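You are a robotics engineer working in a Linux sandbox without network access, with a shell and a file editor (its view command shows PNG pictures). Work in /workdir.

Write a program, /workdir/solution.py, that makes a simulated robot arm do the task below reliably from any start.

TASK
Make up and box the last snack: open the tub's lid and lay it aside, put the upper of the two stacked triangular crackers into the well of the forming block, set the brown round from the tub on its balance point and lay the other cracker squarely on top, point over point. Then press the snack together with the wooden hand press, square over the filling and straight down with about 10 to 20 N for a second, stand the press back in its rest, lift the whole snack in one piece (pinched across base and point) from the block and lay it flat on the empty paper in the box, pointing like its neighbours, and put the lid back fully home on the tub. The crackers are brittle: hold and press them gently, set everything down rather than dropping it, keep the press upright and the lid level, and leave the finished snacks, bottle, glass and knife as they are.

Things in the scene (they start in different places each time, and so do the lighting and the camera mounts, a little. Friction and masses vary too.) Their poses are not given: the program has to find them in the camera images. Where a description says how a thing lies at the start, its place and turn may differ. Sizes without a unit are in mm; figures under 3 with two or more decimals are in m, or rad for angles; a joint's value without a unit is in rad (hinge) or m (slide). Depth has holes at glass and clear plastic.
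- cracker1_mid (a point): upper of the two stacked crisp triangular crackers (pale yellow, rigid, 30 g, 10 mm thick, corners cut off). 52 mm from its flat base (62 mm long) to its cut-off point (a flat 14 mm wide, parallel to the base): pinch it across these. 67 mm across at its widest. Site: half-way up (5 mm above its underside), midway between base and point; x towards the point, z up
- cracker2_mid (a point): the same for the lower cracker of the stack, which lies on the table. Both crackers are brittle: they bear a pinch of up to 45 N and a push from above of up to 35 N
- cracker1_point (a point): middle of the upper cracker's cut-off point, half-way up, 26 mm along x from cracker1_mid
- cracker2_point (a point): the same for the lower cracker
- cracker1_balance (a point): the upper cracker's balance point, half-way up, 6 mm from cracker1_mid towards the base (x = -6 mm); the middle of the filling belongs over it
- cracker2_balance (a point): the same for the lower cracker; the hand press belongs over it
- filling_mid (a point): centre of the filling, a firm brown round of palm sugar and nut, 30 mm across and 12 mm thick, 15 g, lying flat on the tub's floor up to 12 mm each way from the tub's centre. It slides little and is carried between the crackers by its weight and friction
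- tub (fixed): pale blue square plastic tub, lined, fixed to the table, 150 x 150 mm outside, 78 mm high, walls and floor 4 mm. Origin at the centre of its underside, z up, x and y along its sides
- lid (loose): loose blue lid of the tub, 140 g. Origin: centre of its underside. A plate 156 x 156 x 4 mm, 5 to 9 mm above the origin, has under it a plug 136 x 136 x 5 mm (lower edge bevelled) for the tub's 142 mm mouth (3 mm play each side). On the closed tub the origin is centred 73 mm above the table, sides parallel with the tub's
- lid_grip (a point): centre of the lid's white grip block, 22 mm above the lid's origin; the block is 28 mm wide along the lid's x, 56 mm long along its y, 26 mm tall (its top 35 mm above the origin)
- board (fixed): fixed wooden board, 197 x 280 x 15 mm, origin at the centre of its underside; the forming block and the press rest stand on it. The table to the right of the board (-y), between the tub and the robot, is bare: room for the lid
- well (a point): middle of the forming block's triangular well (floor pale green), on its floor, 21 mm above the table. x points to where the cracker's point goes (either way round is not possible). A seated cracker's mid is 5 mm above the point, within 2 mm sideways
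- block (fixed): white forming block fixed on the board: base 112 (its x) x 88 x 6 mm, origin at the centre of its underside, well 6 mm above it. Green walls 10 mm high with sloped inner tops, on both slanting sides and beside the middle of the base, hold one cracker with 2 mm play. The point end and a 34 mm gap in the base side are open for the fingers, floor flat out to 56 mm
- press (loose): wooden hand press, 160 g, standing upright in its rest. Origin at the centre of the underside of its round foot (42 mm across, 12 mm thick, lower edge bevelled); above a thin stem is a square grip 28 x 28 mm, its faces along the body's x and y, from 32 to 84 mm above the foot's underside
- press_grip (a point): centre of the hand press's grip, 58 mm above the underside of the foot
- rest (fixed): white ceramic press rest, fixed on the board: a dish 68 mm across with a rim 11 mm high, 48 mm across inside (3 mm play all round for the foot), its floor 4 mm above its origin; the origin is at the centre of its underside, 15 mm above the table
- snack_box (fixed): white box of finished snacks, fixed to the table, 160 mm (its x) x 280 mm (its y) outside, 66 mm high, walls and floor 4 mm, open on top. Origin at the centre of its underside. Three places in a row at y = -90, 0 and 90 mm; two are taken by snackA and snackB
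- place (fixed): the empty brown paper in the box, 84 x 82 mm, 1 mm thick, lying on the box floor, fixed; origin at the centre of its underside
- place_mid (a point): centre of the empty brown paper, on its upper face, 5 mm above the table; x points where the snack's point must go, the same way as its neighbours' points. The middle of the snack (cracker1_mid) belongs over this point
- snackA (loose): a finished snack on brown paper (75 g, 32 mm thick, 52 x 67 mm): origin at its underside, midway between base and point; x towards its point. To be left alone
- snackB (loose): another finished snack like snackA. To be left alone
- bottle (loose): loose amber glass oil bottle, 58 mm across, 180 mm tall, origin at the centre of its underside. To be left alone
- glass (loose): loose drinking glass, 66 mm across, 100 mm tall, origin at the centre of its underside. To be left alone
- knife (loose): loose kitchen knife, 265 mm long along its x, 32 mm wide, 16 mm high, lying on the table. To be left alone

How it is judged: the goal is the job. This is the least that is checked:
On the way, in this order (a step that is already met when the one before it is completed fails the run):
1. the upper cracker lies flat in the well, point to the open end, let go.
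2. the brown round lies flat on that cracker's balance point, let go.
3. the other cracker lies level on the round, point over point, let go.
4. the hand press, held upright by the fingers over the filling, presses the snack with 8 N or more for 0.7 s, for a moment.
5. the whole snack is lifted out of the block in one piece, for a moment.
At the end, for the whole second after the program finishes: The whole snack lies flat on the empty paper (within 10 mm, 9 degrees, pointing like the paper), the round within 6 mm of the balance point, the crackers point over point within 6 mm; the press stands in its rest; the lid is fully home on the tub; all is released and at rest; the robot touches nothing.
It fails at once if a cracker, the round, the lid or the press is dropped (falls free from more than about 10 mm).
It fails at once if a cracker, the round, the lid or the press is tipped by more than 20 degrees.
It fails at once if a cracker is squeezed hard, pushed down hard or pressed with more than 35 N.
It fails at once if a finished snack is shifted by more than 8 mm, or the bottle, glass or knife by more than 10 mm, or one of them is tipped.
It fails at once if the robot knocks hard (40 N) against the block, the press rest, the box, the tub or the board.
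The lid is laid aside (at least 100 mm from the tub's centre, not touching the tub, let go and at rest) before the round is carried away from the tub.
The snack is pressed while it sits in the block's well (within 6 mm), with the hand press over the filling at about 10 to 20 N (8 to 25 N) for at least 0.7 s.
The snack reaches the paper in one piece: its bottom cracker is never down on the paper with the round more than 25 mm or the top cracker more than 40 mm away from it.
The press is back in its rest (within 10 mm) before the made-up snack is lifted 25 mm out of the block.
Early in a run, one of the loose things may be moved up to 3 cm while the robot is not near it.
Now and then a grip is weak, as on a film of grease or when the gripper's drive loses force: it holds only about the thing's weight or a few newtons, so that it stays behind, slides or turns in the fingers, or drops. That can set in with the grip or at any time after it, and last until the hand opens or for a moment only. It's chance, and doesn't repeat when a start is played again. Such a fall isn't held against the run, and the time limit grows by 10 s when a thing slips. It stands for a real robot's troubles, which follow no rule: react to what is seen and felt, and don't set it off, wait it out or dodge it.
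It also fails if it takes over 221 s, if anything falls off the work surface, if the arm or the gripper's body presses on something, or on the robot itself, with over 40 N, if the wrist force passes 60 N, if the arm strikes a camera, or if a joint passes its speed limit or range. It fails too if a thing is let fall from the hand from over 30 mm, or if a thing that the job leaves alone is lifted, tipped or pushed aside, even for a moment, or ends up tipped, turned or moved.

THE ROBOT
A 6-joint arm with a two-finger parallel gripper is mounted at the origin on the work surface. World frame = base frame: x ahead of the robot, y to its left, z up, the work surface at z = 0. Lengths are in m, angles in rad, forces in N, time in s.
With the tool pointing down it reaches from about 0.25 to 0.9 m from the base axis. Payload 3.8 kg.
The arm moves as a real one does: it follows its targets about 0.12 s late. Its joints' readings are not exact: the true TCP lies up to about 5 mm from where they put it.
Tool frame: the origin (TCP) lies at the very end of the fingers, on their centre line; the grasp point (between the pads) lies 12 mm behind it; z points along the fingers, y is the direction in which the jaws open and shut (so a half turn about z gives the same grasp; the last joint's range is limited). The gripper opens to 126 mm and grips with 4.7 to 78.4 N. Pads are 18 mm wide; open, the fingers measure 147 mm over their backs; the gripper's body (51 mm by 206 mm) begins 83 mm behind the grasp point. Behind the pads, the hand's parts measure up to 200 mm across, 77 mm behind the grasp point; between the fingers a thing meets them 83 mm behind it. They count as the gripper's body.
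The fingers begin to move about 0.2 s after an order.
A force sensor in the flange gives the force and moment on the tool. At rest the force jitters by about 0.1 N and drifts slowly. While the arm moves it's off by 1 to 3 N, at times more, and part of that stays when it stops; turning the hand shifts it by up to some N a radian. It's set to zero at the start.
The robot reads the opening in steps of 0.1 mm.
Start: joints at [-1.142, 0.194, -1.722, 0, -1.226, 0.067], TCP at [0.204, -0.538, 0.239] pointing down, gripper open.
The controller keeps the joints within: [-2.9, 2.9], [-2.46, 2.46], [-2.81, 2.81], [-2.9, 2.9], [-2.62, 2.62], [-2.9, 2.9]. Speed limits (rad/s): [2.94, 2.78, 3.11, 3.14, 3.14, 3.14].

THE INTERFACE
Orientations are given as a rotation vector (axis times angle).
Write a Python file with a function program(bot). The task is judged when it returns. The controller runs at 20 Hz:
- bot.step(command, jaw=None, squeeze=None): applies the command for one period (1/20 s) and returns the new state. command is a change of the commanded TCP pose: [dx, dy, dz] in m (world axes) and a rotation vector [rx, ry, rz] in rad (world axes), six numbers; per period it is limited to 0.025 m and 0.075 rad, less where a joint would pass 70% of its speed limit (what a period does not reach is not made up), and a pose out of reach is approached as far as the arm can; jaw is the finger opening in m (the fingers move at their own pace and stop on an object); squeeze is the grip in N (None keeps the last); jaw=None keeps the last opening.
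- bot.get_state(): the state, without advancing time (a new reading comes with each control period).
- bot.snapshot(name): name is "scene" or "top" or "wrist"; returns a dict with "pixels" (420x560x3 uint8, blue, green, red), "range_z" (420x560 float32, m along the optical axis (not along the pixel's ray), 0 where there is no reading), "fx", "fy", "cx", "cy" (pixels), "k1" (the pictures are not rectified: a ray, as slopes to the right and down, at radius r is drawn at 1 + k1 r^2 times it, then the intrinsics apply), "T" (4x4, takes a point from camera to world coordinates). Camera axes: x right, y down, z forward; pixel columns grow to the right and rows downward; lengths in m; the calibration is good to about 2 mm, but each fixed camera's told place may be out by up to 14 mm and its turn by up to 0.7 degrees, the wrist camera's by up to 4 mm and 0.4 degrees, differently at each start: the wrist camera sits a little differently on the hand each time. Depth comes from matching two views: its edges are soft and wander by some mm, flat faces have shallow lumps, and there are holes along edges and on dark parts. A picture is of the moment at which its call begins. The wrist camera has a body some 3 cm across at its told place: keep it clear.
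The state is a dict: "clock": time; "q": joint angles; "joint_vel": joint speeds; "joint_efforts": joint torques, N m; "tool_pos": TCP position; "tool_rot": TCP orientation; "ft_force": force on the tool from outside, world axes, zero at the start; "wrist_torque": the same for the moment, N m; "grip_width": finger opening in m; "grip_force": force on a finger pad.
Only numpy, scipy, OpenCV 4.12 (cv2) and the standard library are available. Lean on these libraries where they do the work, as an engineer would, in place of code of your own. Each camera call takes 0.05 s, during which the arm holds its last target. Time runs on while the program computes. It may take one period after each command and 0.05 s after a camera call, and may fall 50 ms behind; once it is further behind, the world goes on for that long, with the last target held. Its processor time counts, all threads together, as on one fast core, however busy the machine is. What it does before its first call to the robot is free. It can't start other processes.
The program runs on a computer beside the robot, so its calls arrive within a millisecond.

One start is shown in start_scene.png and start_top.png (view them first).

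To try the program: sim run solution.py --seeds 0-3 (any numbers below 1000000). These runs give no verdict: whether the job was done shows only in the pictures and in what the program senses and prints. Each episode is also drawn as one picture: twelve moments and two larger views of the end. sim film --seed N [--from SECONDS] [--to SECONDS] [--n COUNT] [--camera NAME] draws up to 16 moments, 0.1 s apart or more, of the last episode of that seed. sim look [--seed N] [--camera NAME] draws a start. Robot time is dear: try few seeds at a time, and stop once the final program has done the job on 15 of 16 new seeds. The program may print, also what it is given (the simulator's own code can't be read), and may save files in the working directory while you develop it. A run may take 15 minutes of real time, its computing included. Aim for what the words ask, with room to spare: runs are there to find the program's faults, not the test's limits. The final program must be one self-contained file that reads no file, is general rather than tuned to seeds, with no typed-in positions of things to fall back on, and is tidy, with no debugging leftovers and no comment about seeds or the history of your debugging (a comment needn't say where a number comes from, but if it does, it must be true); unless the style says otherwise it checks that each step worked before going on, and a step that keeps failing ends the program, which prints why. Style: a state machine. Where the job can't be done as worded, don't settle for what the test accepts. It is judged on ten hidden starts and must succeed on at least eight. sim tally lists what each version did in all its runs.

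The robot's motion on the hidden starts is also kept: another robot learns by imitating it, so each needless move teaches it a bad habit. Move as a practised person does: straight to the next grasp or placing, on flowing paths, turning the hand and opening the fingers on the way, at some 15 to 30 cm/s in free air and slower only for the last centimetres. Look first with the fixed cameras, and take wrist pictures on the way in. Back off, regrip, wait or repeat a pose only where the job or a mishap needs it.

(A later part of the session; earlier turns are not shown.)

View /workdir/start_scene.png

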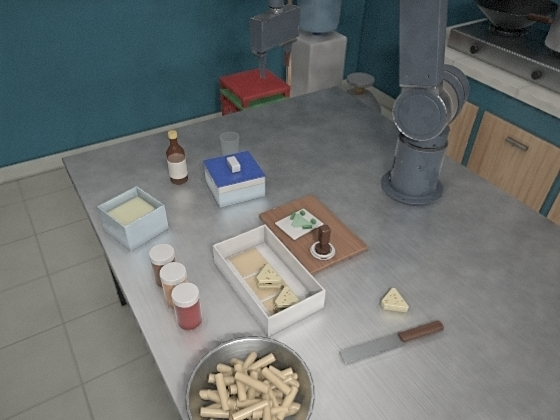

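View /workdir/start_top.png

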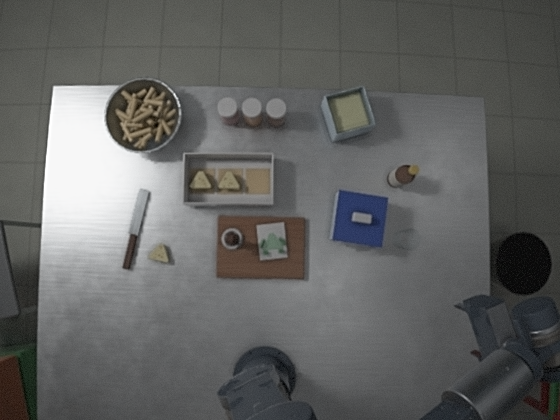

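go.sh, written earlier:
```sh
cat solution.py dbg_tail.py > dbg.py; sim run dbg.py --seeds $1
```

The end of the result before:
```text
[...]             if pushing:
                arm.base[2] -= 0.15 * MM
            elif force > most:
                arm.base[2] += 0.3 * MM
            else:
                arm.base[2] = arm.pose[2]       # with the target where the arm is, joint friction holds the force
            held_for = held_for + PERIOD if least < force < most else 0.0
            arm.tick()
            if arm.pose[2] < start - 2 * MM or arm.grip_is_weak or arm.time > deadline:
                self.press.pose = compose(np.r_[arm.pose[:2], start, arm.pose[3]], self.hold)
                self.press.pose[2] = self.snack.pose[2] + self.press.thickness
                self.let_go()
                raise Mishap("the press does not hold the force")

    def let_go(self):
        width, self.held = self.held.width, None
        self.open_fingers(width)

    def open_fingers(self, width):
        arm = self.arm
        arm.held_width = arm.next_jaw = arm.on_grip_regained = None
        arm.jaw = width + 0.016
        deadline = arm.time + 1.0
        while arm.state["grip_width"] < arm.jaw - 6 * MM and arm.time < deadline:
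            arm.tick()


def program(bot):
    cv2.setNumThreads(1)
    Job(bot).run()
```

```bash
cd /workdir && python3 - <<'E'
import ast,re
src=open('solution.py').read()
t=ast.parse(src)
names=set()
for n in ast.walk(t):
    if isinstance(n,(ast.FunctionDef,ast.ClassDef)): names.add(n.name)
    if isinstance(n,ast.Name) and isinstance(n.ctx,ast.Store): names.add(n.id)
    if isinstance(n,ast.Attribute) and isinstance(n.ctx,ast.Store): names.add(n.attr)
print([x for x in names if len(re.findall(r'\b'+x+r'\b',src))<2])
E
md5sum solution.py; time sim run solution.py --seeds 100-107
```

```text
['program']
dfac057df5a3f5c2a2fad32f3790a119  solution.py
seed 100: ran (55.81 s, 0.11 s of it while the program computed)
  peaks (forces smoothed over 0.04 s; joint_speed as a share of its limit): {'wrist_N': 25.69, 'joint_speed': 0.29}
  printed:
    Done after 54.5 s.
seed 101: ran (57.18 s, 0.13 s of it while the program computed)
  peaks (forces smoothed over 0.04 s; joint_speed as a share of its limit): {'wrist_N': 16.16, 'joint_speed': 0.26}
  printed:
    44.6 s, box_snack: the snack has slid in the fingers
    Done after 55.9 s.
seed 102: ran (66.24 s, 0.09 s of it while the program computed)
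  peaks (forces smoothed over 0.04 s; joint_speed as a share of its limit): {'wrist_N': 24.47, 'joint_speed': 0.26}
  printed:
    13.6 s, take_bottom: the grip on the upper cracker is weak
    31.7 s, take_cover: the grip on the other cracker is weak
    33.8 s, take_cover: the grip on the other cracker is weak
    Done after 64.9 s.
seed 103: ran (63.57 s, 0.12 s of it while the program computed)
  peaks (forces smoothed over 0.04 s; joint_speed as a share of its limit): {'wrist_N': 18.81, 'joint_speed': 0.34}
  printed:
    47.8 s, take_snack: the grip on the snack is weak
    Done after 62.3 s.
seed 104: ran (58.08 s, 0.08 s of it while the program computed)
  peaks (forces smoothed over 0.04 s; joint_speed as a share of its limit): {'wrist_N': 18.12, 'joint_speed': 0.31}
  printed:
    Done after 56.8 s.
seed 105: ran (59.38 s, 0.08 s of it while the program computed)
  peaks (forces smoothed over 0.04 s; joint_speed as a share of its limit): {'wrist_N': 14.67, 'joint_speed': 0.26}
  printed:
    Done after 58.1 s.
seed 106: ran (57.55 s, 0.1 s of it while the program computed)
  peaks (forces smoothed over 0.04 s; joint_speed as a share of its limit): {'wrist_N': 16.22, 'joint_speed': 0.27}
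  printed:
    Done after 56.2 s.
seed 107: ran (56.33 s, 0.13 s of it while the program computed)
  peaks (forces smoothed over 0.04 s; joint_speed as a share of its limit): {'wrist_N': 14.51, 'joint_speed': 0.24}
  printed:
    Done after 55.0 s.
seed 100 drawn, picture: /workdir/pics/film_50_100.png
seed 101 drawn, picture: /workdir/pics/film_50_101.png
seed 102 drawn, picture: /workdir/pics/film_50_102.png
seed 103 drawn, picture: /workdir/pics/film_50_103.png
seed 104 drawn, picture: /workdir/pics/film_50_104.png
seed 105 drawn, picture: /workdir/pics/film_50_105.png
seed 106 drawn, picture: /workdir/pics/film_50_106.png
seed 107 drawn, picture: /workdir/pics/film_50_107.png
8 run

real	5m59.641s
user	0m0.073s
sys	0m0.015s
```

```bash
cd /workdir && sim run solution.py --seeds 108-115
```

View /workdir/pics/film_50_101.png

```text
seed 108: ran (59.65 s, 0.25 s of it while the program computed)
  peaks (forces smoothed over 0.04 s; joint_speed as a share of its limit): {'wrist_N': 17.33, 'joint_speed': 0.28}
  printed:
    Done after 58.4 s.
seed 109: ran (57.37 s, 0.27 s of it while the program computed)
  peaks (forces smoothed over 0.04 s; joint_speed as a share of its limit): {'wrist_N': 14.28, 'joint_speed': 0.26}
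  printed:
    Done after 56.1 s.
seed 110: ran (62.0 s, 0.25 s of it while the program computed)
  peaks (forces smoothed over 0.04 s; joint_speed as a share of its limit): {'wrist_N': 14.63, 'joint_speed': 0.4}
  printed:
    Done after 60.7 s.
seed 111: ran (27.36 s, 0.31 s of it while the program computed)
  peaks (forces smoothed over 0.04 s; joint_speed as a share of its limit): {'wrist_N': 14.18, 'joint_speed': 0.43}
  printed:
    16.2 s, seat_bottom: the upper cracker touched 9 mm above its seat
    18.6 s, seat_bottom: the upper cracker touched 9 mm above its seat
    20.9 s, seat_bottom: the upper cracker touched 9 mm above its seat
    23.3 s, seat_bottom: the upper cracker touched 9 mm above its seat
    25.7 s, seat_bottom: the upper cracker touched 9 mm above its seat
    Stopped: seat_bottom failed 5 times, last because the upper cracker touched 9 mm above its seat.
seed 112: ran (58.34 s, 0.19 s of it while the program computed)
  peaks (forces smoothed over 0.04 s; joint_speed as a share of its limit): {'wrist_N': 27.95, 'joint_speed': 0.52}
  printed:
    50.6 s, fetch_lid: the grip on the lid is weak
    Done after 57.0 s.
seed 113: ran (61.78 s, 0.08 s of it while the program computed)
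  peaks (forces smoothed over 0.04 s; joint_speed as a share of its limit): {'wrist_N': 20.48, 'joint_speed': 0.45}
  printed:
    28.7 s, take_cover: the grip on the other cracker is weak
    Done after 60.5 s.
seed 114: ran (63.63 s, 0.07 s of it while the program computed)
  peaks (forces smoothed over 0.04 s; joint_speed as a share of its limit): {'wrist_N': 23.78, 'joint_speed': 0.51}
  printed:
    36.0 s, press_snack: the press does not hold the force
    56.0 s, fetch_lid: the grip on the lid is weak
    Done after 62.3 s.
seed 115: ran (60.9 s, 0.15 s of it while the program computed)
  peaks (forces smoothed over 0.04 s; joint_speed as a share of its limit): {'wrist_N': 16.82, 'joint_speed': 0.54}
  printed:
    Done after 59.6 s.
seed 108 drawn, picture: /workdir/pics/film_58_108.png
seed 109 drawn, picture: /workdir/pics/film_58_109.png
seed 110 drawn, picture: /workdir/pics/film_58_110.png
seed 111 drawn, picture: /workdir/pics/film_58_111.png
seed 112 drawn, picture: /workdir/pics/film_58_112.png
seed 113 drawn, picture: /workdir/pics/film_58_113.png
seed 114 drawn, picture: /workdir/pics/film_58_114.png
seed 115 drawn, picture: /workdir/pics/film_58_115.png
8 run
```

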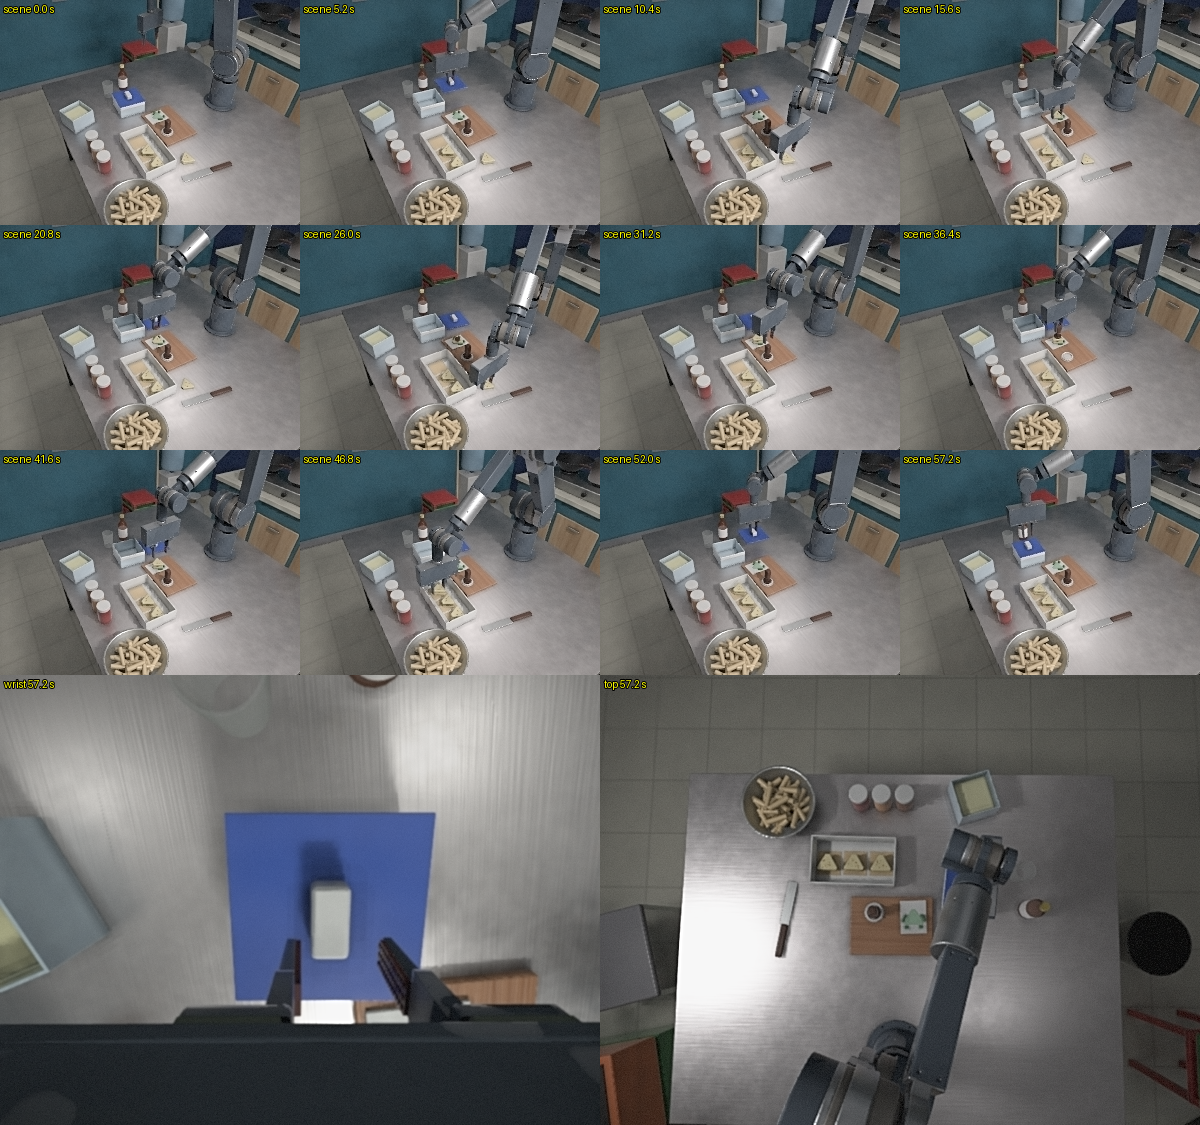

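View /workdir/pics/film_58_111.png

```bash
cd /workdir && cat go.sh dbg_tail.py replay.py; sim tally | tail -30
```

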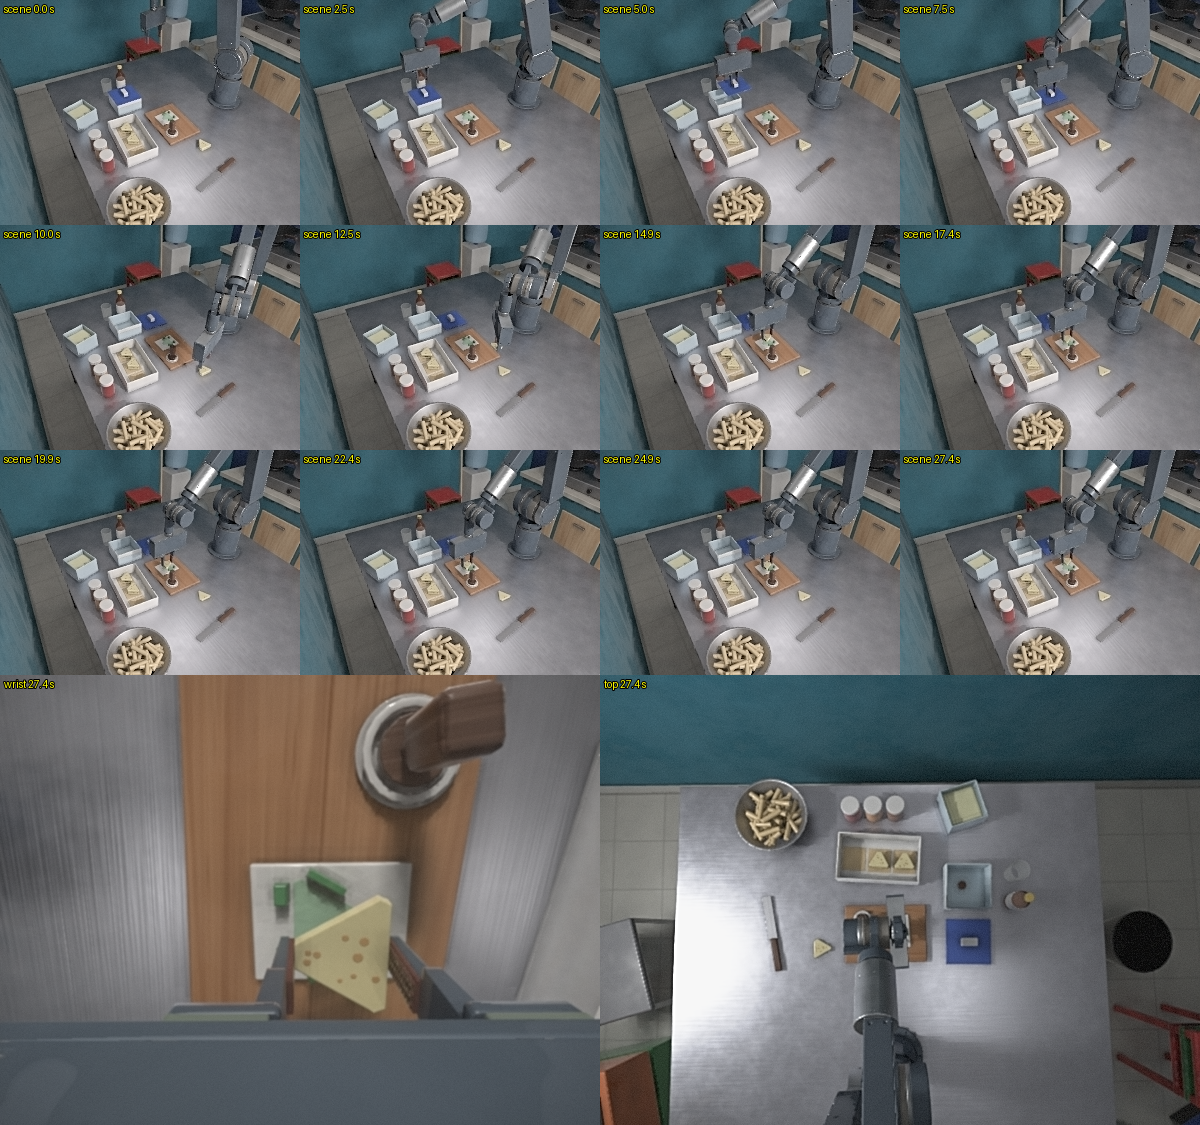

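```text
cat solution.py dbg_tail.py > dbg.py; sim run dbg.py --seeds $1

import pickle, time as _t
class _Spy:
    def __init__(s,bot): s.bot=bot; s.log=[]; s.shots=[]; s.job=None; s.tag=''
    def get_state(s): return s.bot.get_state()
    def step(s,c,jaw=None,squeeze=None):
        st=s.bot.step(c,jaw=jaw,squeeze=squeeze); s.log.append((s.tag,list(c),jaw,st,s.job.arm.planned(s.job.arm.time),s.job.arm.trim.copy())); return st
    def snapshot(s,n):
        st=s.bot.get_state(); r=s.bot.snapshot(n); s.shots.append((s.tag,n,r,st)); return r
_notes=[]
def _f(p): return '(%.1f %.1f %.1f %.1f)'%tuple(np.array(p)*[1e3,1e3,1e3,57.3])
def _wrap(name,show):
    g=getattr(Job,name)
    def h(self,*a,**k):
        if show is None: self.arm.bot.tag=name; _notes.append('%.1f == %s'%(self.arm.state['clock'],name))
        r=g(self,*a,**k)
        if show: _notes.append('%.2f   %s %s'%(self.arm.state['clock'],name,show(self,a,r)))
        return r
    h.__name__=name; setattr(Job,name,h)
for n in 'survey take_lid park_lid take_bottom seat_bottom take_round set_round take_cover lay_cover take_press press_snack stand_press take_snack box_snack fetch_lid close_tub withdraw'.split(): _wrap(n,None)
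_wrap('find',lambda s,a,r: a[1].name+' '+('None' if r is None else _f(r.pose)+' d'+_f(r.pose-a[2])+' tilt %.3f fit %.2f'%(r.tilt,r.misfit)))
_sg=Job.sight
def _sight(view,o,c,g):
    r=_sg(view,o,c,g); _notes.append("        sight "+("empty paper" if o is PAPER else "forming block")+(' None' if r is None else _f(r)+' d'+_f(r-g))); return r
Job.sight=staticmethod(_sight)
def _summary(log):
    out={};weak=[]
    for i,l in enumerate(log):
        f=np.linalg.norm(l[3]['ft_force']); out[l[0]]=max(out.get(l[0],0),f)
    return 'F: '+' '.join('%s %.0f'%kv for kv in out.items() if kv[1]>7)
_wrap('await_grip',lambda s,a,r:'w %.1f F %.1f hold'%(s.arm.held_width*1e3,s.arm.state['grip_force'])+_f(s.hold)+' err '+_f(s.arm.pose-s.arm.goal))
_wrap('touch_down',lambda s,a,r:'dz %.1f push %.1f err '%((s.arm.pose[2]-a[0])*1e3,s.arm.push_up())+_f(s.arm.pose-s.arm.goal))
_wrap('check_placed',lambda s,a,r:_f(relative(a[0].pose-UP*a[0].thickness,a[1])))
_print=print
def print(*a): _notes.append('!!! '+' '.join(map(str,a))); _print(*a)
def program(bot):
    cv2.setNumThreads(1)
    spy=_Spy(bot); spy.job=Job(spy)
    try: spy.job.run()
    finally:
        name='/workdir/runs/r%d'%(_t.time()*1000%1e9); _print(name)
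        open(name+'.txt','w').write('\n'.join(_notes)+'\n')
        pk=[(a,b,dict(c,pixels=cv2.imencode('.jpg',c['pixels'],[1,97])[1],range_z=cv2.imencode('.png',(c['range_z']*2e4).clip(0,65535).astype('u2'))[1]),d) for a,b,c,d in spy.shots]
        pickle.dump((spy.log,pk),open(name+'.pkl','wb'))
        _print(_summary(spy.log))
_hl=Job.has_lower_layer
def _hl2(view,top):
    depth = float(top[2]) - view.height
    side = view.points(is_yellow(view) & (depth > 23 * MM) & (depth < 29 * MM) & ~view.hand)
    _notes.append('   layer %d'%(abs(TRIANGLE.gaps(side[:, :2], top[:2], top[3])) < 4 * MM).sum()); return _hl(view,top)
Job.has_lower_layer=staticmethod(_hl2)
from u import *
import solution as S, old_solution as O, re, time
cv2.setNumThreads(1)
class B:
    def __init__(s,d): s.d=d
    def snapshot(s,n): return s.d[n]
    def get_state(s): return s.st
T=[];n=0
for f in sorted(glob.glob('runs/*.pkl')):
    log,shots=load(f); b=B({'wrist':shots[1][2],'top':shots[0][2]}); b.st=shots[1][3]; J=S.Job(b); S.calibrate_wrist(J.wrist,shots[1][3]); L=S.Layout(S.levelled_view(J.top))
    things={t.name:t for t in (J.lid,J.bottom,J.cover,J.round,J.press,J.snack)}; prev=None
    for line in open(f[:-3]+'txt'):
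        nums=lambda s:np.array([float(x) for x in s.split()])*[1e-3,1e-3,1e-3,1/57.3]
        m=re.match(r'([\d.]+) +find ([a-z ]+) (None|\((.*?)\) d\((.*?)\))',line)
        if m:
            t=float(m[1]); tag,_,s,st=max([x for x in shots if x[3]['clock']<t+.011],key=lambda x:x[3]['clock']); b.d['wrist']=s
            th=things[m[2]]; t0=time.process_time(); v=S.wrist_view(J.wrist,st); old=None if m[3]=='None' else nums(m[4])
            exp=np.r_[st['tool_pos']+[0,0,th.sink],prev[3]] if old is None else old-nums(m[5])
            first=st['grip_width']>th.width+.018 and st['tool_pos'][2]>exp[2]+th.knob
            r=J.find(v,th,exp,.05 if first else .01,exp[2]+np.array([-.007,.01])); T.append(time.process_time()-t0); n+=1
            if old is not None: prev=old
            if r is None or old is None or abs(r.pose-old)[:3].max()>.0008 or abs(r.pose-old)[3]>.03+.06*(th is J.press) or r.misfit>.7:
                print(f[5:15],t,tag,th.name,None if r is None else ((r.pose-(exp if old is None else old))*[1e3,1e3,1e3,57.3],round(r.misfit,2)),'was None' if old is None else '')
        m=re.match(r' +sight (\w+) \w+(.*)',line)
        if m:
            k=re.match(r'\((.*?)\) d\((.*?)\)',m[2])
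            if k: o=nums(k[1]); g=o-nums(k[2])
            else: g=o
            r=(J.sight_well if m[1]=='forming' else J.sight_paper)(v,g)
            if m[1]!='forming' or r is None or abs(r-o)[:3].max()>.0005: print(f[5:15],m[1],None if r is None else (r*1e3)[:2],'change',None if r is None else ((r-o)*1e3)[:2])
print(n,np.percentile(T,[50,95,100]))
versions 1-2: 5 runs
version 3, touch.py: 5 runs, on seeds 3-7; peak wrist force 20 N, highest fall 0 mm, largest shift of a thing to be left alone 0 mm
version 4, dbg.py: 1 runs, on seeds 2; peak wrist force 22 N, highest fall 2 mm, largest shift of a thing to be left alone 0 mm
version 5, dbg.py: 4 runs, on seeds 0,3-5; peak wrist force 61 N, highest fall 2 mm, largest shift of a thing to be left alone 0 mm
version 6, dbg.py: 4 runs, on seeds 3-4,6-7; peak wrist force 27 N, highest fall 2 mm, largest shift of a thing to be left alone 0 mm
version 7, dbg.py: 6 runs, on seeds 8-13; peak wrist force 25 N, highest fall 2 mm, largest shift of a thing to be left alone 0 mm
version 8, dbg.py: 2 runs, on seeds 14-15; peak wrist force 43 N, highest fall 2 mm, largest shift of a thing to be left alone 0 mm
version 9, dbg.py: 8 runs, on seeds 16-23; peak wrist force 28 N, highest fall 2 mm, largest shift of a thing to be left alone 0 mm
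version 10, dbg.py: 1 runs, on seeds 14; peak wrist force 12 N, highest fall 0 mm, largest shift of a thing to be left alone 0 mm
version 11, dbg2.py: 3 runs, on seeds 16,21,24; peak wrist force 23 N, highest fall 63 mm, largest shift of a thing to be left alone 0 mm
version 12, dbg.py: 1 runs, on seeds 14; peak wrist force 16 N, highest fall 2 mm, largest shift of a thing to be left alone 0 mm
version 13, dbg2.py: 2 runs, on seeds 16,24; peak wrist force 16 N, highest fall 79 mm, largest shift of a thing to be left alone 0 mm
version 14, solution.py as it stands: 16 runs, on seeds 100-115; peak wrist force 28 N, highest fall 2 mm, largest shift of a thing to be left alone 0 mm
```

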